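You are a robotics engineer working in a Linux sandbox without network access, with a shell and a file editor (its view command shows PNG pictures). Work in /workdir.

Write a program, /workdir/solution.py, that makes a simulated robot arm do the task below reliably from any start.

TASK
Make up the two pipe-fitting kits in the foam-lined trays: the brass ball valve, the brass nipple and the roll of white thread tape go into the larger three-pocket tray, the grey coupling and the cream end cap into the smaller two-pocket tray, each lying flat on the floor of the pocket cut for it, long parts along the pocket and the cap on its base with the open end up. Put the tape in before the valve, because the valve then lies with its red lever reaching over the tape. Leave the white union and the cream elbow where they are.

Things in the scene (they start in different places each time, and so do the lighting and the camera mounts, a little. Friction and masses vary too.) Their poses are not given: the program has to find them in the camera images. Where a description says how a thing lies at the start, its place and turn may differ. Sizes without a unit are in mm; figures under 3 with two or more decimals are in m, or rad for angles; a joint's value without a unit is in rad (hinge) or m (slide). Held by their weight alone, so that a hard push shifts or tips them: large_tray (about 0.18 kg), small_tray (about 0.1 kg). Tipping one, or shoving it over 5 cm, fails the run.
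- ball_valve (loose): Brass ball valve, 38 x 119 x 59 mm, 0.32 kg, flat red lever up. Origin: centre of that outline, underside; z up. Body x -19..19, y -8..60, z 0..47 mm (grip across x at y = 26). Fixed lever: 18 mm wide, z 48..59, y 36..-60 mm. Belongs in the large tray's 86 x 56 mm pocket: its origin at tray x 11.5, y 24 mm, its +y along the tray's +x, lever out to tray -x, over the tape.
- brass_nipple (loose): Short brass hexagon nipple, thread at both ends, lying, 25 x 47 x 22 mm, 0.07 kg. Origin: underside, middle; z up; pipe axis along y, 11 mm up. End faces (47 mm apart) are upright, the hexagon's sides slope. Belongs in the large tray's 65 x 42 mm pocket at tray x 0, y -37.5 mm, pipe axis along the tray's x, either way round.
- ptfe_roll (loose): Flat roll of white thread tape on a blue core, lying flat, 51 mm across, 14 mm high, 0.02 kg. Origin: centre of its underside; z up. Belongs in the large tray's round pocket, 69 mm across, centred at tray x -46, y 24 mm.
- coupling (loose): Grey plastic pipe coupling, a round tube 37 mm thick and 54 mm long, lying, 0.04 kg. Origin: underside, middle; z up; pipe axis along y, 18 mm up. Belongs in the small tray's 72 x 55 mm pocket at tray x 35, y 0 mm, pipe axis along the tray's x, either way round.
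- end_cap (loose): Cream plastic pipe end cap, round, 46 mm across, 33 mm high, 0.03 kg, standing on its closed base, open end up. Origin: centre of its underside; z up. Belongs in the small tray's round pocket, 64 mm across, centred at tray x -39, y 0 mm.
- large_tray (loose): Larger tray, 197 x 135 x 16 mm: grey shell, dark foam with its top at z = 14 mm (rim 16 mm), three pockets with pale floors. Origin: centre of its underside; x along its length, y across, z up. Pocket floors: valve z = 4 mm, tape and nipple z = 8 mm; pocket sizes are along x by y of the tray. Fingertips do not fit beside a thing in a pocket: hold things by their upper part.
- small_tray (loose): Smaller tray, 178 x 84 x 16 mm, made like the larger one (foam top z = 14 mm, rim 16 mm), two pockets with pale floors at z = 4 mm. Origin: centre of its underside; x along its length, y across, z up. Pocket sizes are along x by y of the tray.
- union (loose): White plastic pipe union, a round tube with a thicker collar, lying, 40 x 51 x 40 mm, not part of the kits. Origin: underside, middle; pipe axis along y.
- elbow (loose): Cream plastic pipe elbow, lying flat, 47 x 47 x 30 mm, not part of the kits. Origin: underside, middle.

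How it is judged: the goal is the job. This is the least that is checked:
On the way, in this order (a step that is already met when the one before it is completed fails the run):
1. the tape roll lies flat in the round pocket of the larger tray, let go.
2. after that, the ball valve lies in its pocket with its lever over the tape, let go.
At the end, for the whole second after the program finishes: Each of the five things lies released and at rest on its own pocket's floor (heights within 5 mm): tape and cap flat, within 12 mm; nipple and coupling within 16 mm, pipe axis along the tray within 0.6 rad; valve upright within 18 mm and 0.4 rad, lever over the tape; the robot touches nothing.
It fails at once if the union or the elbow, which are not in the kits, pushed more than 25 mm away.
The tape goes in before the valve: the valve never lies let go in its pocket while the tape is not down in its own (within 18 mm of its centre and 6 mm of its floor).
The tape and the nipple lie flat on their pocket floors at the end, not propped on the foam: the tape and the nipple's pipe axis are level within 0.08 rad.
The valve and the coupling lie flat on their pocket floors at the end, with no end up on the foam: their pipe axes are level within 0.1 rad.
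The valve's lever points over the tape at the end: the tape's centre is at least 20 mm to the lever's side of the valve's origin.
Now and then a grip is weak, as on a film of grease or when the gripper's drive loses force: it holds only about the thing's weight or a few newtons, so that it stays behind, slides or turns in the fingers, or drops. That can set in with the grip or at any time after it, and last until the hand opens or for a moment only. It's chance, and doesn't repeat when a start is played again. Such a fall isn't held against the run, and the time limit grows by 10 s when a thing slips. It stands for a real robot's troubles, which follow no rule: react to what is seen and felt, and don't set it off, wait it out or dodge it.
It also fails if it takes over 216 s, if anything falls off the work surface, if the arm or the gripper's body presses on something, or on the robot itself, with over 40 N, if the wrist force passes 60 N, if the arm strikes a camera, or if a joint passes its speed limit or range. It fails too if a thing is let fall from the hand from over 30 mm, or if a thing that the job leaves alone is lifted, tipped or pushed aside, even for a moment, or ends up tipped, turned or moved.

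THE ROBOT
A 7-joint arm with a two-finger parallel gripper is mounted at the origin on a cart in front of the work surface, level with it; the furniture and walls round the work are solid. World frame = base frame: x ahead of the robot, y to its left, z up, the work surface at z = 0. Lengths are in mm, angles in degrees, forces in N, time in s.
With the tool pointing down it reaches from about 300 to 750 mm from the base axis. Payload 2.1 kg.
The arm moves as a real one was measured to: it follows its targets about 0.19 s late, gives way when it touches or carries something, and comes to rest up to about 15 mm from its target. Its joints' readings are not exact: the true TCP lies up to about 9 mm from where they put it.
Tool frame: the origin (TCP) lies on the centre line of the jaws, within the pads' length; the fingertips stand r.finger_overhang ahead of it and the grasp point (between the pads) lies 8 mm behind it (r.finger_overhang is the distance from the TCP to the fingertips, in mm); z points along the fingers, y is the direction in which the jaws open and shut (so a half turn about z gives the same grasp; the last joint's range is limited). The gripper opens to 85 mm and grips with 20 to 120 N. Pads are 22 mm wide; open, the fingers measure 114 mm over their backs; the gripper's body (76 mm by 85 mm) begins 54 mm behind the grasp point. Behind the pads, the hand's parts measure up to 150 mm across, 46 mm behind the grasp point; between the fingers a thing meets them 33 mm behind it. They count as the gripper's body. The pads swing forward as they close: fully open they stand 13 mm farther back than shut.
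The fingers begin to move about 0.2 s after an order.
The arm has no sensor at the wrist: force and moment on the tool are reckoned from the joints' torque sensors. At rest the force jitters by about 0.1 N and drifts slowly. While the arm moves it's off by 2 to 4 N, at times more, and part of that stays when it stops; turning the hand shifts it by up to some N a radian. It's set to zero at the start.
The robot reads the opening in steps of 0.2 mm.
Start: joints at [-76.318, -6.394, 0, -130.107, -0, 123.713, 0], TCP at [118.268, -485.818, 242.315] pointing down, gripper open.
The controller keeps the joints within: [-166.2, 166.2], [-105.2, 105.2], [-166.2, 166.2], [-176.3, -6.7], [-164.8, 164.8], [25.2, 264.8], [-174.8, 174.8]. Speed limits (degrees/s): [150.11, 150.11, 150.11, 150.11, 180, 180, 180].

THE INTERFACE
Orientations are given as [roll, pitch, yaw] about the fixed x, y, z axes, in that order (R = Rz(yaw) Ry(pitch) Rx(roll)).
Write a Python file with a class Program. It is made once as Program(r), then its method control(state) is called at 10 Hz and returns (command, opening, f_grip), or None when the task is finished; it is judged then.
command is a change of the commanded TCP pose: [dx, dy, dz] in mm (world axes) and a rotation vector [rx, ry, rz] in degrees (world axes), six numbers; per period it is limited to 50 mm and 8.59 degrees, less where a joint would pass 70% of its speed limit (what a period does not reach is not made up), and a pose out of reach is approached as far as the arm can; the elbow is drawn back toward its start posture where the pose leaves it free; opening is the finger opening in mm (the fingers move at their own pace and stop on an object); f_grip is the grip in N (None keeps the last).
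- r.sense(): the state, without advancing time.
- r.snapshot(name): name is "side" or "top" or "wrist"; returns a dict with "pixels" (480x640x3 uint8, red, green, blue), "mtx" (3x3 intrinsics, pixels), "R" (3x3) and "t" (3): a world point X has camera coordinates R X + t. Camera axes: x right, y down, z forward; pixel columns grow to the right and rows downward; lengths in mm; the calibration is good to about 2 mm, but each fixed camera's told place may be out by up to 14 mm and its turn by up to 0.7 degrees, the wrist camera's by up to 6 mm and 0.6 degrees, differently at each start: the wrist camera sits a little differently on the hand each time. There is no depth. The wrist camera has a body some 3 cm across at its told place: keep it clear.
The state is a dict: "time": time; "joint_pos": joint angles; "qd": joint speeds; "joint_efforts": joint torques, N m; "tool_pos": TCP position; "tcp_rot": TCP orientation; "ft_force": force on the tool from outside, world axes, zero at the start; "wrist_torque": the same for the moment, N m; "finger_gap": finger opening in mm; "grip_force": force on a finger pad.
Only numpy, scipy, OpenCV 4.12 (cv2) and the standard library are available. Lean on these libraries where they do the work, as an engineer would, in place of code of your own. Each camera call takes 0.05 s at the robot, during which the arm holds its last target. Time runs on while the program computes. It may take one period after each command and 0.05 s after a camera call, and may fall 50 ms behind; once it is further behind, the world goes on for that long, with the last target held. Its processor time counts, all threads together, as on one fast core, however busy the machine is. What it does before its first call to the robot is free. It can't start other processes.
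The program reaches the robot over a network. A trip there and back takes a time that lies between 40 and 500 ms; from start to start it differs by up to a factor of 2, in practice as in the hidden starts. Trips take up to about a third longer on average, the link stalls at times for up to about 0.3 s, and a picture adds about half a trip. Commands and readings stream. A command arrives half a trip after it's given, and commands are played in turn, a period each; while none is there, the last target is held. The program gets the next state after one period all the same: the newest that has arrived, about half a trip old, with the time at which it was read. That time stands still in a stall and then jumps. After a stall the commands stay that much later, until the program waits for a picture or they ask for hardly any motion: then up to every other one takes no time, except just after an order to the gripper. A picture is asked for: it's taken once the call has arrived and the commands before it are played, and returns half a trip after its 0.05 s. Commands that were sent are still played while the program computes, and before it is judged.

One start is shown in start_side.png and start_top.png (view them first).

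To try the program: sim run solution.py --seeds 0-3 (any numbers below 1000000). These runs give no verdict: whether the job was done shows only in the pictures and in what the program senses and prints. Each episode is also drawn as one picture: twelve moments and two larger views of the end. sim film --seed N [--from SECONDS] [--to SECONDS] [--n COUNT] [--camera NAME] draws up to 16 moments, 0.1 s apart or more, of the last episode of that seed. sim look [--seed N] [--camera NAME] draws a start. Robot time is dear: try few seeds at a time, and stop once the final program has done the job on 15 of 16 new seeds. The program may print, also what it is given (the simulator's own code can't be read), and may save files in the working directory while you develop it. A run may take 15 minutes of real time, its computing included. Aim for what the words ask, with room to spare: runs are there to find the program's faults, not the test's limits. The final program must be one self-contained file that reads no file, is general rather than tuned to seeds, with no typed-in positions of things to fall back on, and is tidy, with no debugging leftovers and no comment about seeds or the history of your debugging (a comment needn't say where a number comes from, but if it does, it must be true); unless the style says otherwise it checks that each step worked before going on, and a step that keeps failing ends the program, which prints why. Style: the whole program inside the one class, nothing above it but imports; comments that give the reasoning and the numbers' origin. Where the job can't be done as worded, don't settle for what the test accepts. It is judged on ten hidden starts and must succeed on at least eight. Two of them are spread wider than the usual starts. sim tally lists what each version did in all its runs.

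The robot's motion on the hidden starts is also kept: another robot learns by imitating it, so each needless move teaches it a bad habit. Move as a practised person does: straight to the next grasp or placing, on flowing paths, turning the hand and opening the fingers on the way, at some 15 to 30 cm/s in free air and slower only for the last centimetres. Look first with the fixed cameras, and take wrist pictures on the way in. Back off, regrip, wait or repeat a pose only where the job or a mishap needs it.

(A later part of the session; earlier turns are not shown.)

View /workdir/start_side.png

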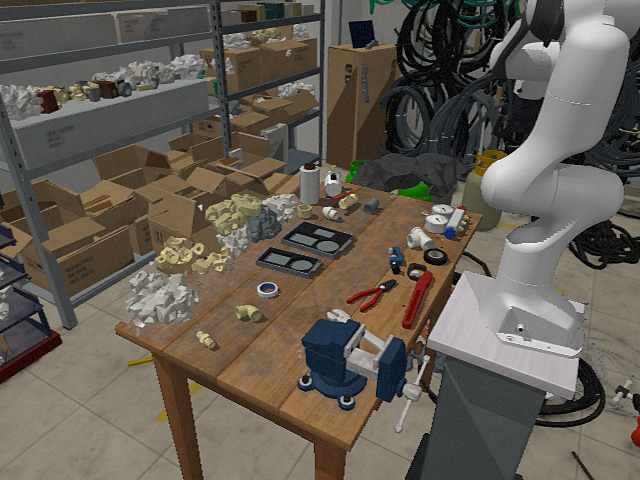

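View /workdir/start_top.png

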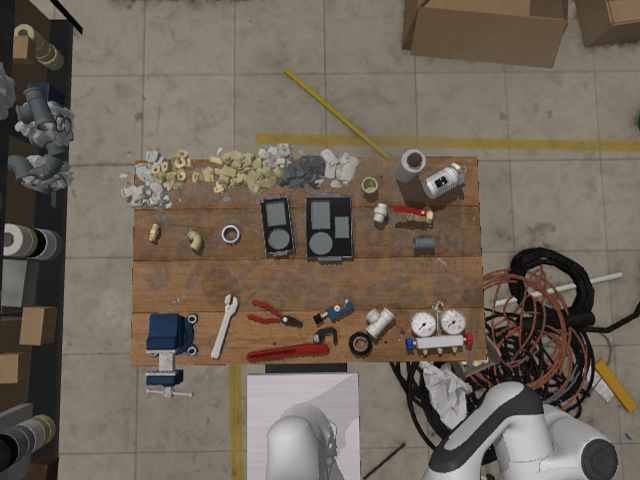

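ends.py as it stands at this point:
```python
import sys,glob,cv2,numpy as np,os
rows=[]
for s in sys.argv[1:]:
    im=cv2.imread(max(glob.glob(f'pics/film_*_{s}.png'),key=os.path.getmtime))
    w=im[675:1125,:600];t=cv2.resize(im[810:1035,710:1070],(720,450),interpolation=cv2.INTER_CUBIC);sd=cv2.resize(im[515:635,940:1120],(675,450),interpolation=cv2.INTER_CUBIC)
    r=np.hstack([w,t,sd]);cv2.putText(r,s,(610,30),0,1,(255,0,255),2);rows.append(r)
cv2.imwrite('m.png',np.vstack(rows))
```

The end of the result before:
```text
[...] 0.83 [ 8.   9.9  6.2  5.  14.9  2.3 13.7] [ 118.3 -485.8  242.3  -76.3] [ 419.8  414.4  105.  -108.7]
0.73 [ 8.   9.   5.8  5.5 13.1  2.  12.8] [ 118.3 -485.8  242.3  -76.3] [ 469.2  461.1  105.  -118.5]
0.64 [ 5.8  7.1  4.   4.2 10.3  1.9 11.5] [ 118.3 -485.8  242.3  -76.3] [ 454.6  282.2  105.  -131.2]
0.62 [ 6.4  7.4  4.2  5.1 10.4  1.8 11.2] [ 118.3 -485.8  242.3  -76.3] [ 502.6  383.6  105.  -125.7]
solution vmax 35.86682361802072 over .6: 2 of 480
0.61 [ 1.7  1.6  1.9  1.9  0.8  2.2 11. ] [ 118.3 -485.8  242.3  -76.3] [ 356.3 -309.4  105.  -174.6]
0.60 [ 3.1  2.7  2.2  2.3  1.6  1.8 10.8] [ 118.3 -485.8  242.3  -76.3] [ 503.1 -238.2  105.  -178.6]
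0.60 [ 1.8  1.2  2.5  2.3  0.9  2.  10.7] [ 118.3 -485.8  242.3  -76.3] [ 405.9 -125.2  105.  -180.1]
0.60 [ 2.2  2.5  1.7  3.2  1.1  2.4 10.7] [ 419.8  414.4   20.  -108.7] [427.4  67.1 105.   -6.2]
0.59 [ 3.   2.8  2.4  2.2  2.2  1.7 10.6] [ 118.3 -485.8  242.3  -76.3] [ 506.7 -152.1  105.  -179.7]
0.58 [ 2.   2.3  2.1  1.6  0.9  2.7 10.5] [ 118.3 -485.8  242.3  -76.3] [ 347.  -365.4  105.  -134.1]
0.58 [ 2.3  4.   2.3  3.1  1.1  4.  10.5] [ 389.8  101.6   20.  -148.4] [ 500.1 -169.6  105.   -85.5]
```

```bash
cd /workdir && md5sum solution.py; sim run solution.py --seeds 301,400-402 2>&1 | grep -v drawn; python3 ends.py 301 400 401 402
```

View /workdir/m.png

```text
5d9d49efb515b3482c3eda9433138f96  solution.py
seed 301: ran (49.78 s, 1.18 s of it while the program computed)
  peaks (forces smoothed over 0.04 s; joint_speed as a share of its limit): {'wrist_N': 12.92, 'joint_speed': 0.57}
  printed:
    Both kits are made up.
seed 400: ran (54.95 s, 1.12 s of it while the program computed)
  peaks (forces smoothed over 0.04 s; joint_speed as a share of its limit): {'wrist_N': 13.39, 'joint_speed': 0.59}
  printed:
    Both kits are made up.
seed 401: ran (50.2 s, 1.09 s of it while the program computed)
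  peaks (forces smoothed over 0.04 s; joint_speed as a share of its limit): {'wrist_N': 13.67, 'joint_speed': 0.47}
  printed:
    Both kits are made up.
seed 402: ran (56.51 s, 1.14 s of it while the program computed)
  peaks (forces smoothed over 0.04 s; joint_speed as a share of its limit): {'wrist_N': 16.34, 'joint_speed': 0.55}
  printed:
    Both kits are made up.
4 run
```

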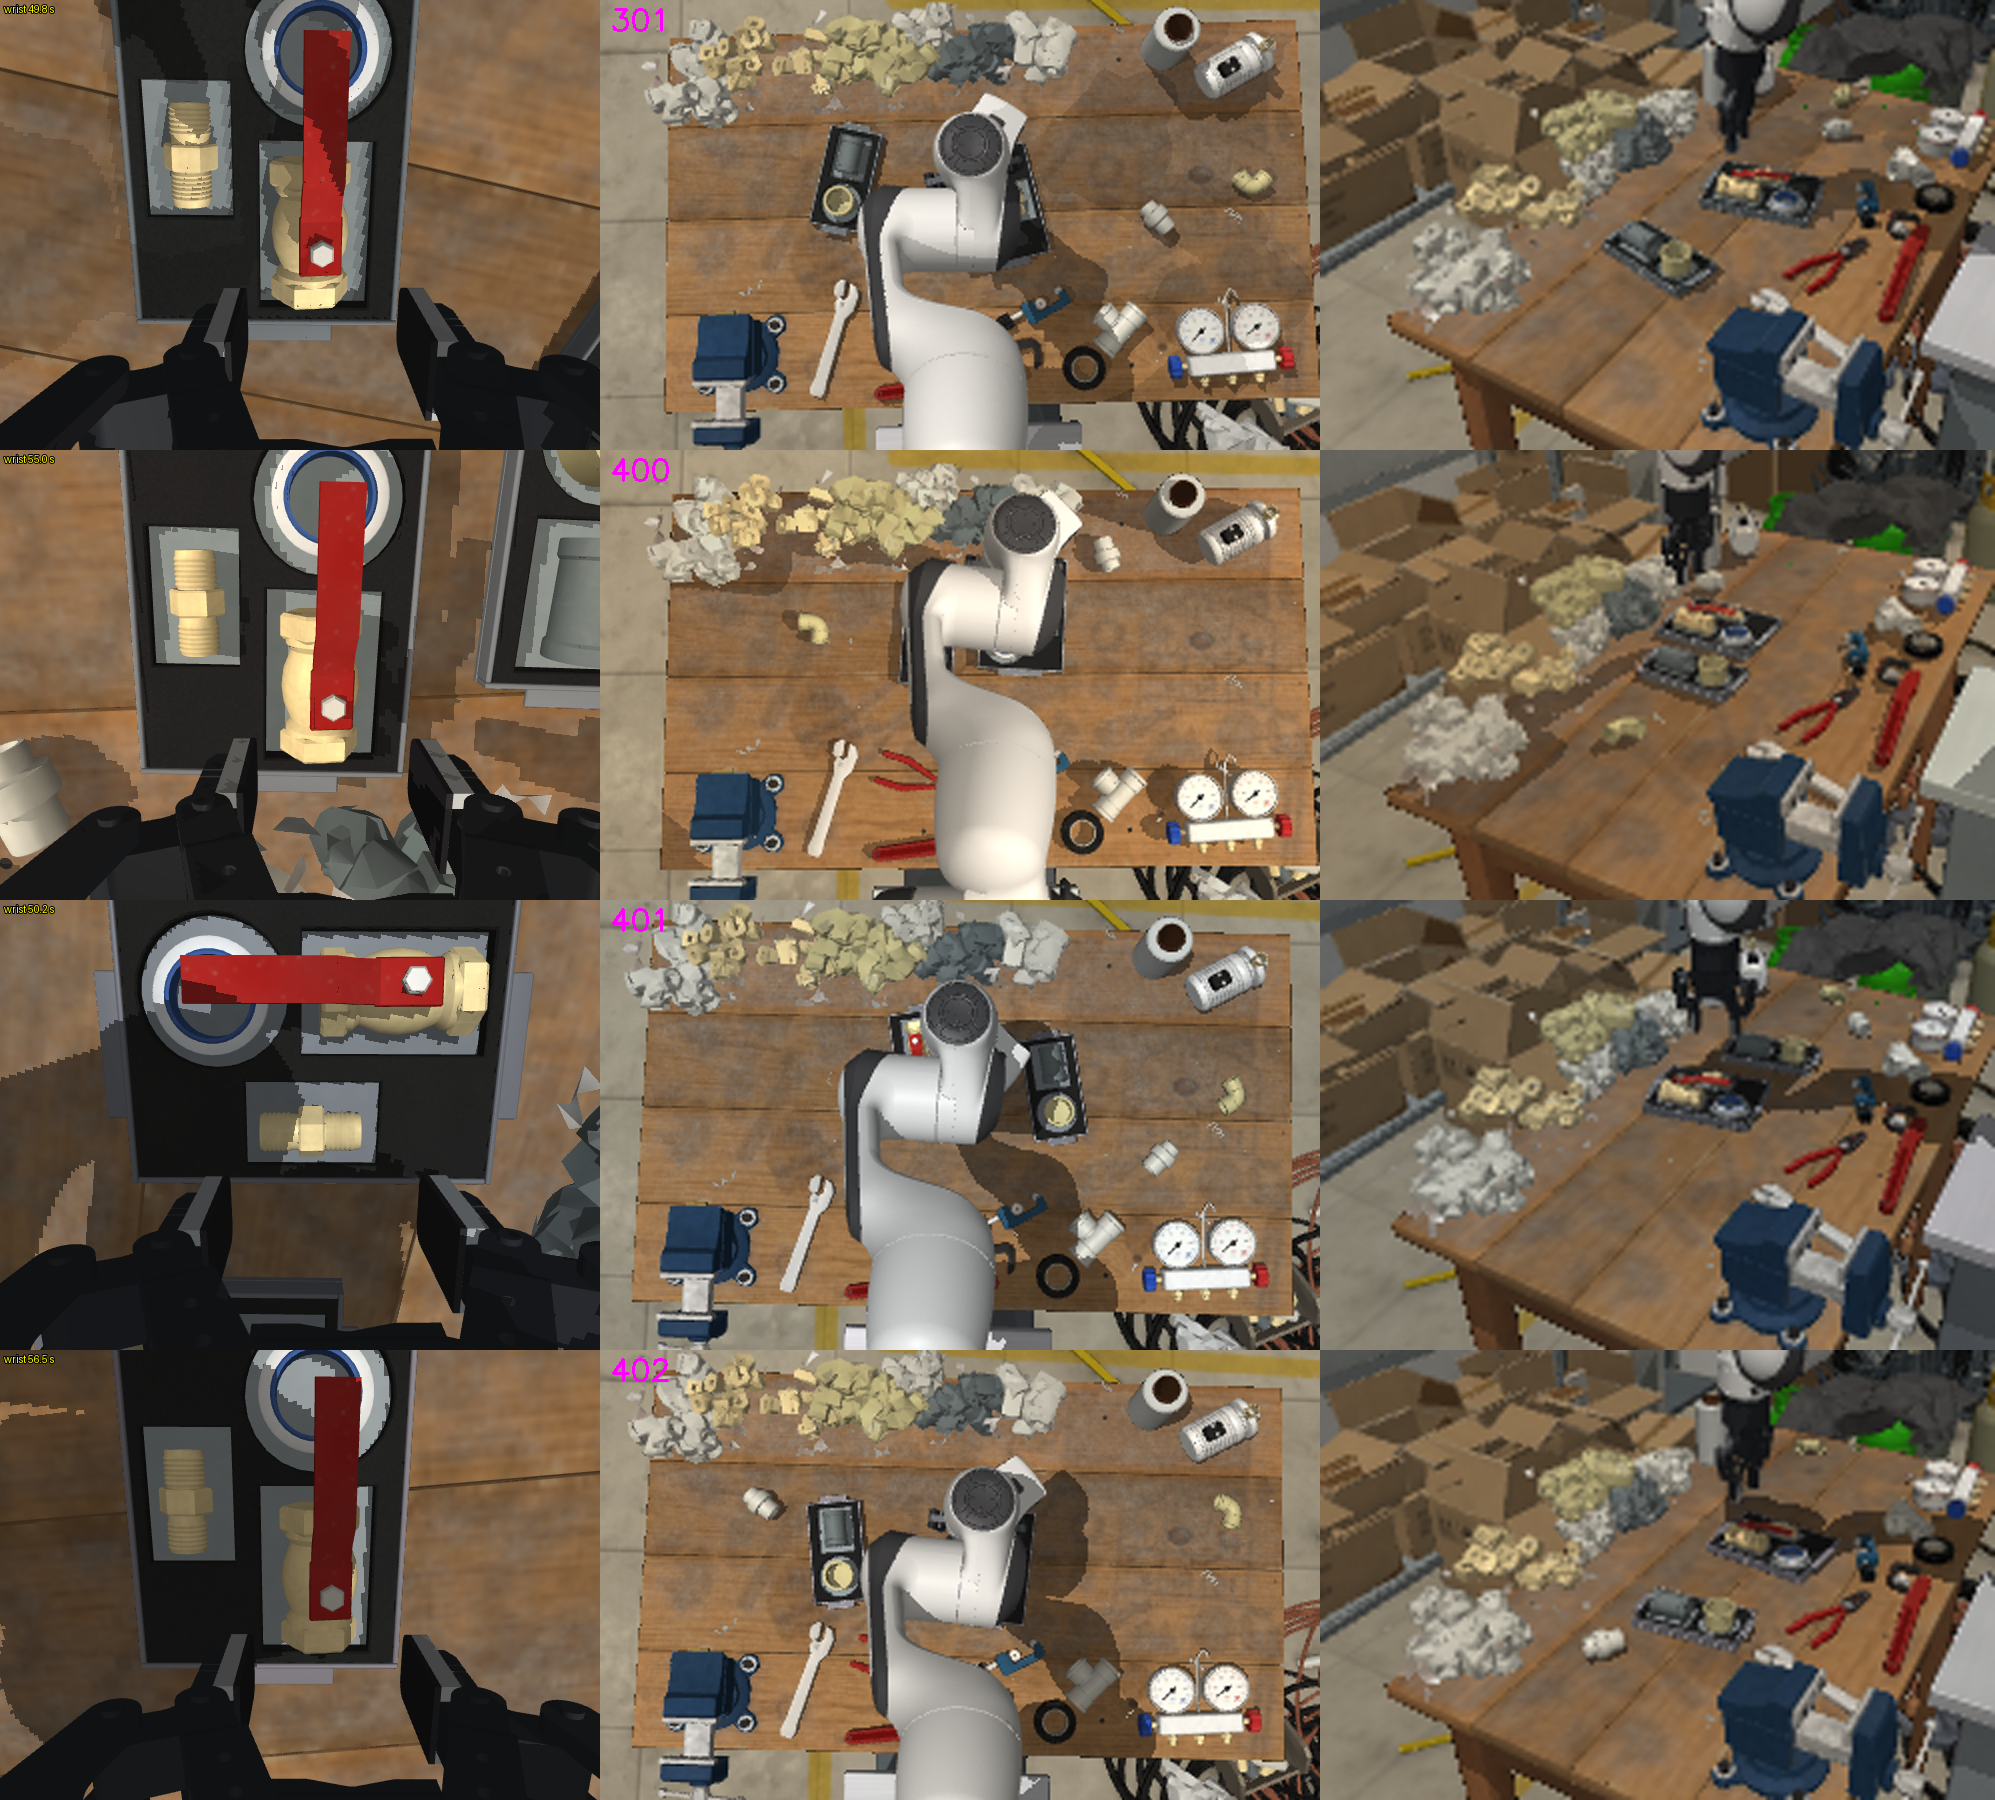

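```bash
cd /workdir && sim run solution.py --seeds 403-406 2>&1 | grep -v drawn; python3 ends.py 403 404 405 406
```

View /workdir/m.png

```text
seed 403: ran (48.94 s, 0.95 s of it while the program computed)
  peaks (forces smoothed over 0.04 s; joint_speed as a share of its limit): {'wrist_N': 9.92, 'joint_speed': 0.56}
  printed:
    Both kits are made up.
seed 404: ran (67.69 s, 2.82 s of it while the program computed)
  peaks (forces smoothed over 0.04 s; joint_speed as a share of its limit): {'wrist_N': 17.0, 'joint_speed': 0.54}
  printed:
    46.2 s, valve: the fingers have lost their hold on it.
    53.6 s, valve: the fingers have lost their hold on it.
    Both kits are made up.
seed 405: ran (51.25 s, 1.85 s of it while the program computed)
  peaks (forces smoothed over 0.04 s; joint_speed as a share of its limit): {'wrist_N': 14.29, 'joint_speed': 0.6}
  printed:
    Both kits are made up.
seed 406: ran (57.45 s, 1.15 s of it while the program computed)
  peaks (forces smoothed over 0.04 s; joint_speed as a share of its limit): {'wrist_N': 9.47, 'joint_speed': 0.52}
  printed:
    Both kits are made up.
4 run
```

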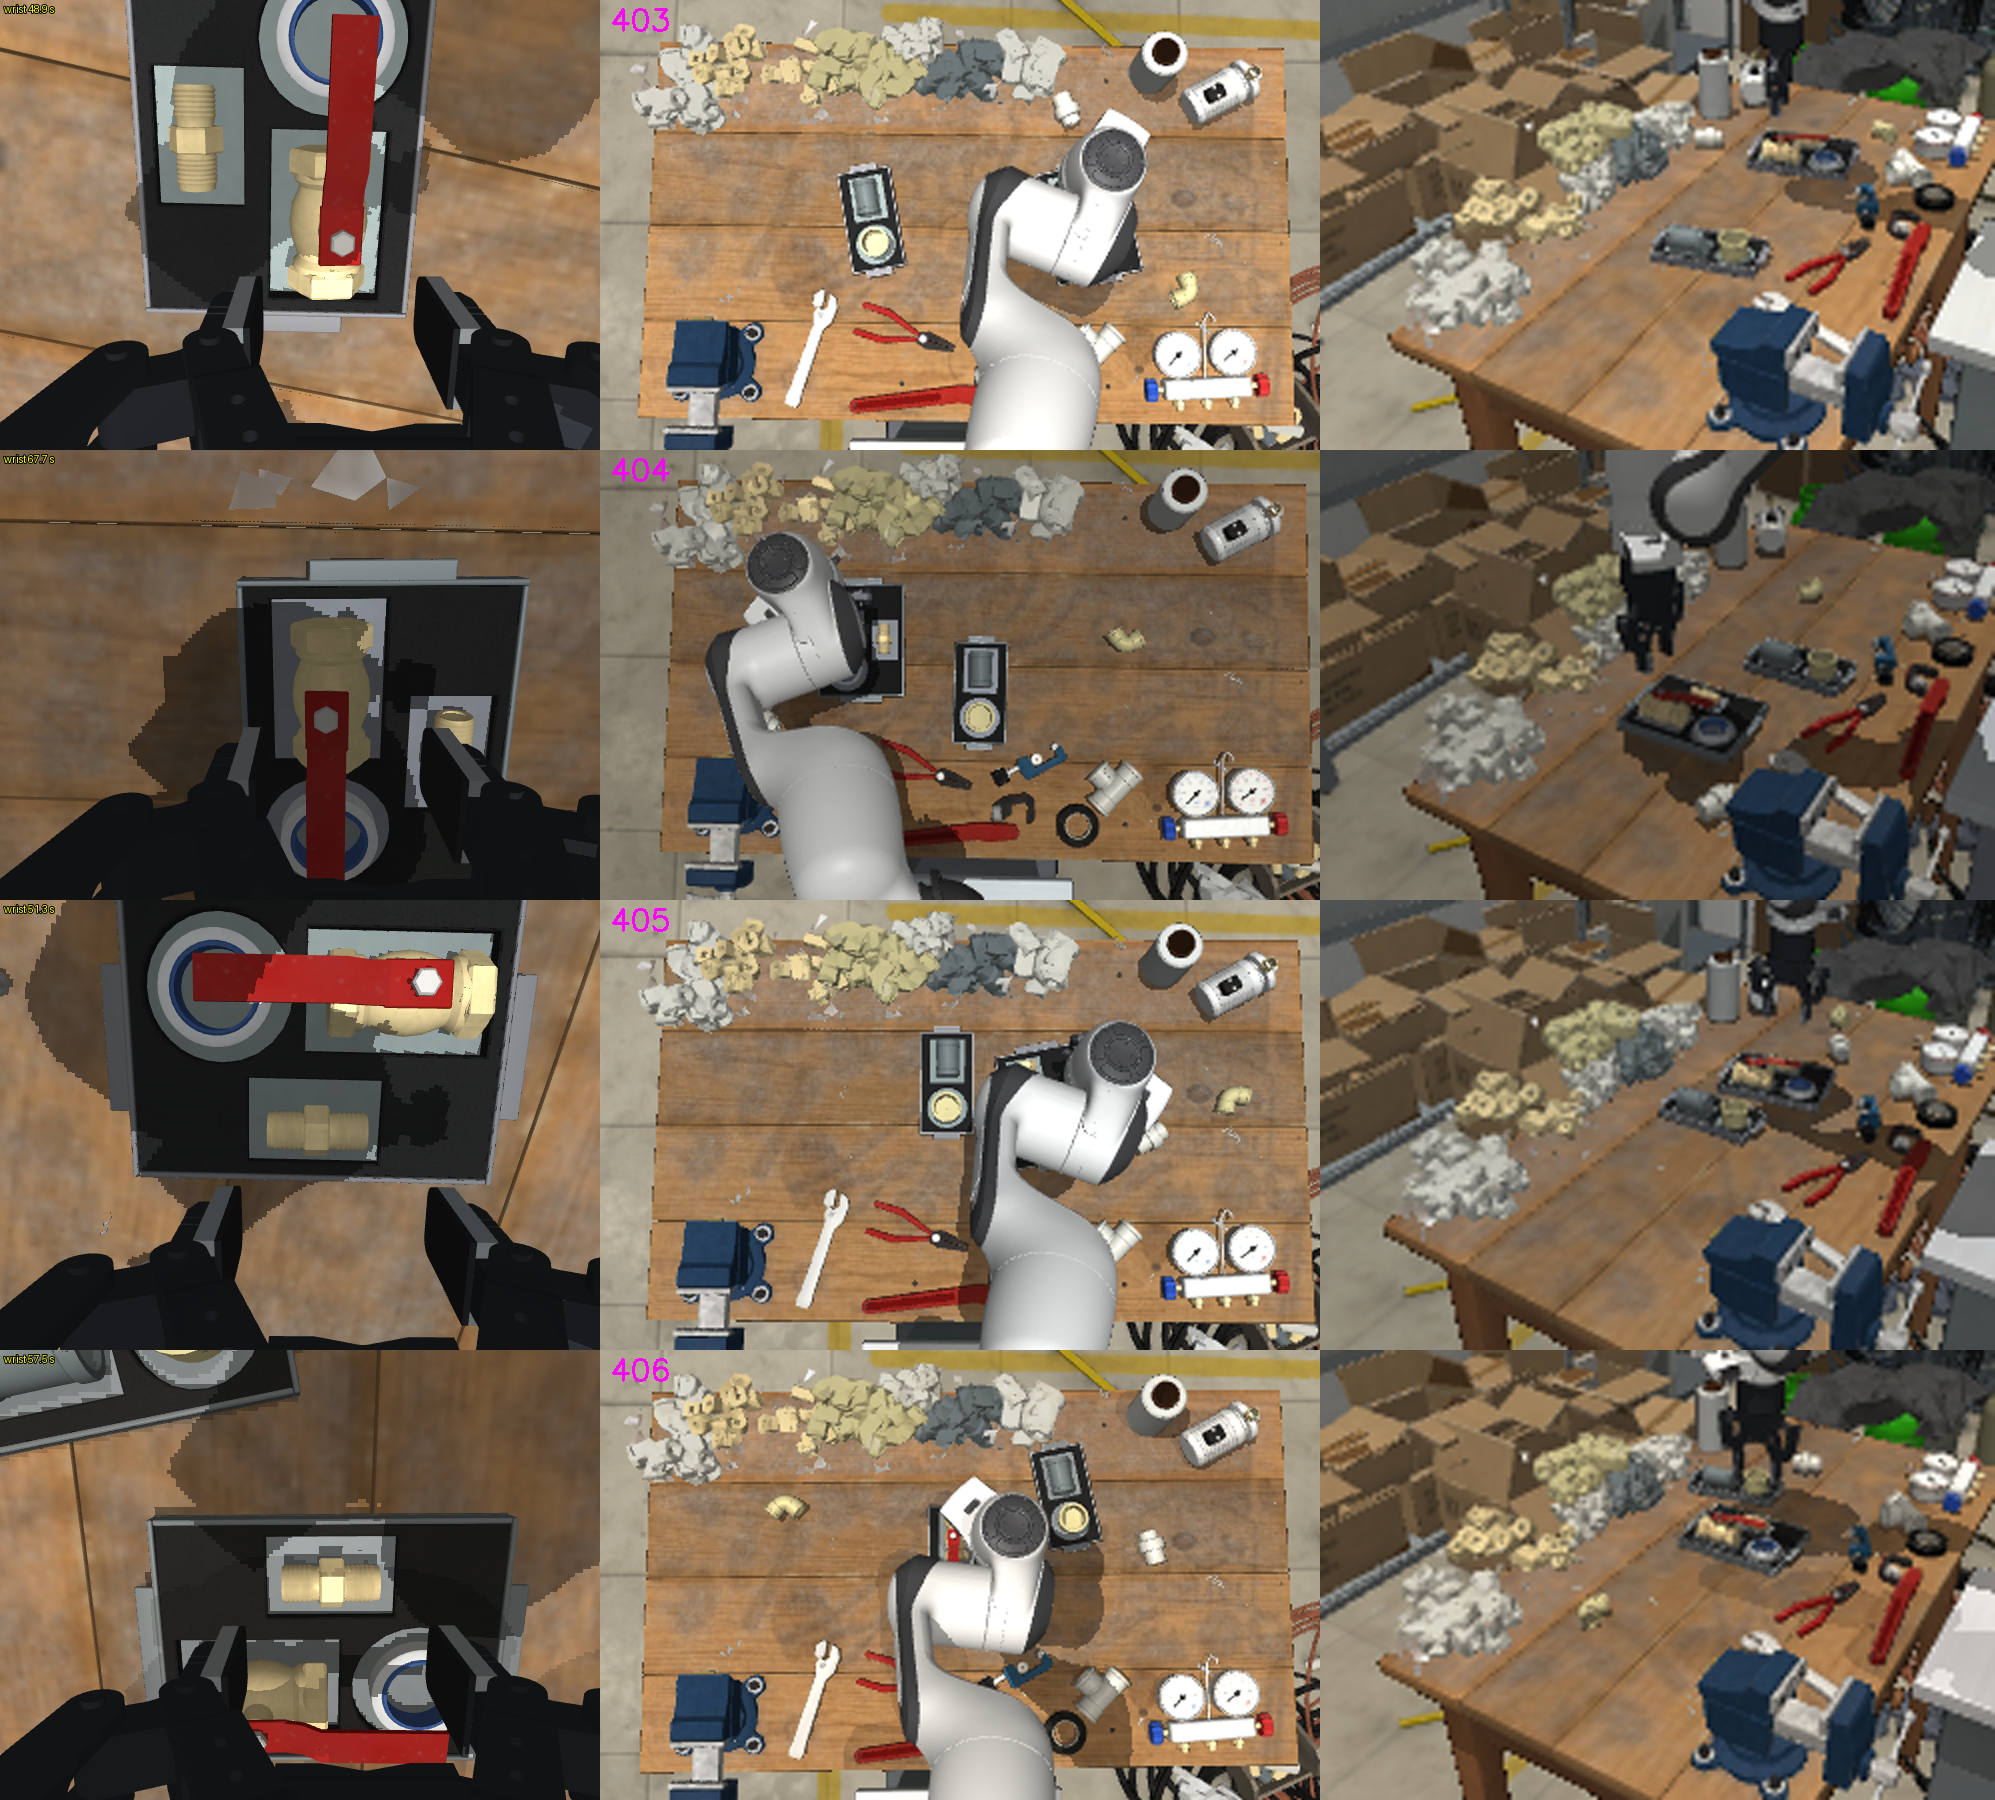

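```bash
cd /workdir && a=$(sim film --seed 404 --from 44.8 --to 46.4 --n 9 --camera wrist | awk '{print $2}'); b=$(sim film --seed 404 --from 52.2 --to 53.8 --n 9 --camera wrist | awk '{print $2}'); python3 -c "
import cv2,numpy as np
cv2.imwrite('m.png',np.clip(np.hstack([cv2.imread('$a'),cv2.imread('$b')])*1.5,0,255).astype('uint8'))"
```

View /workdir/m.png

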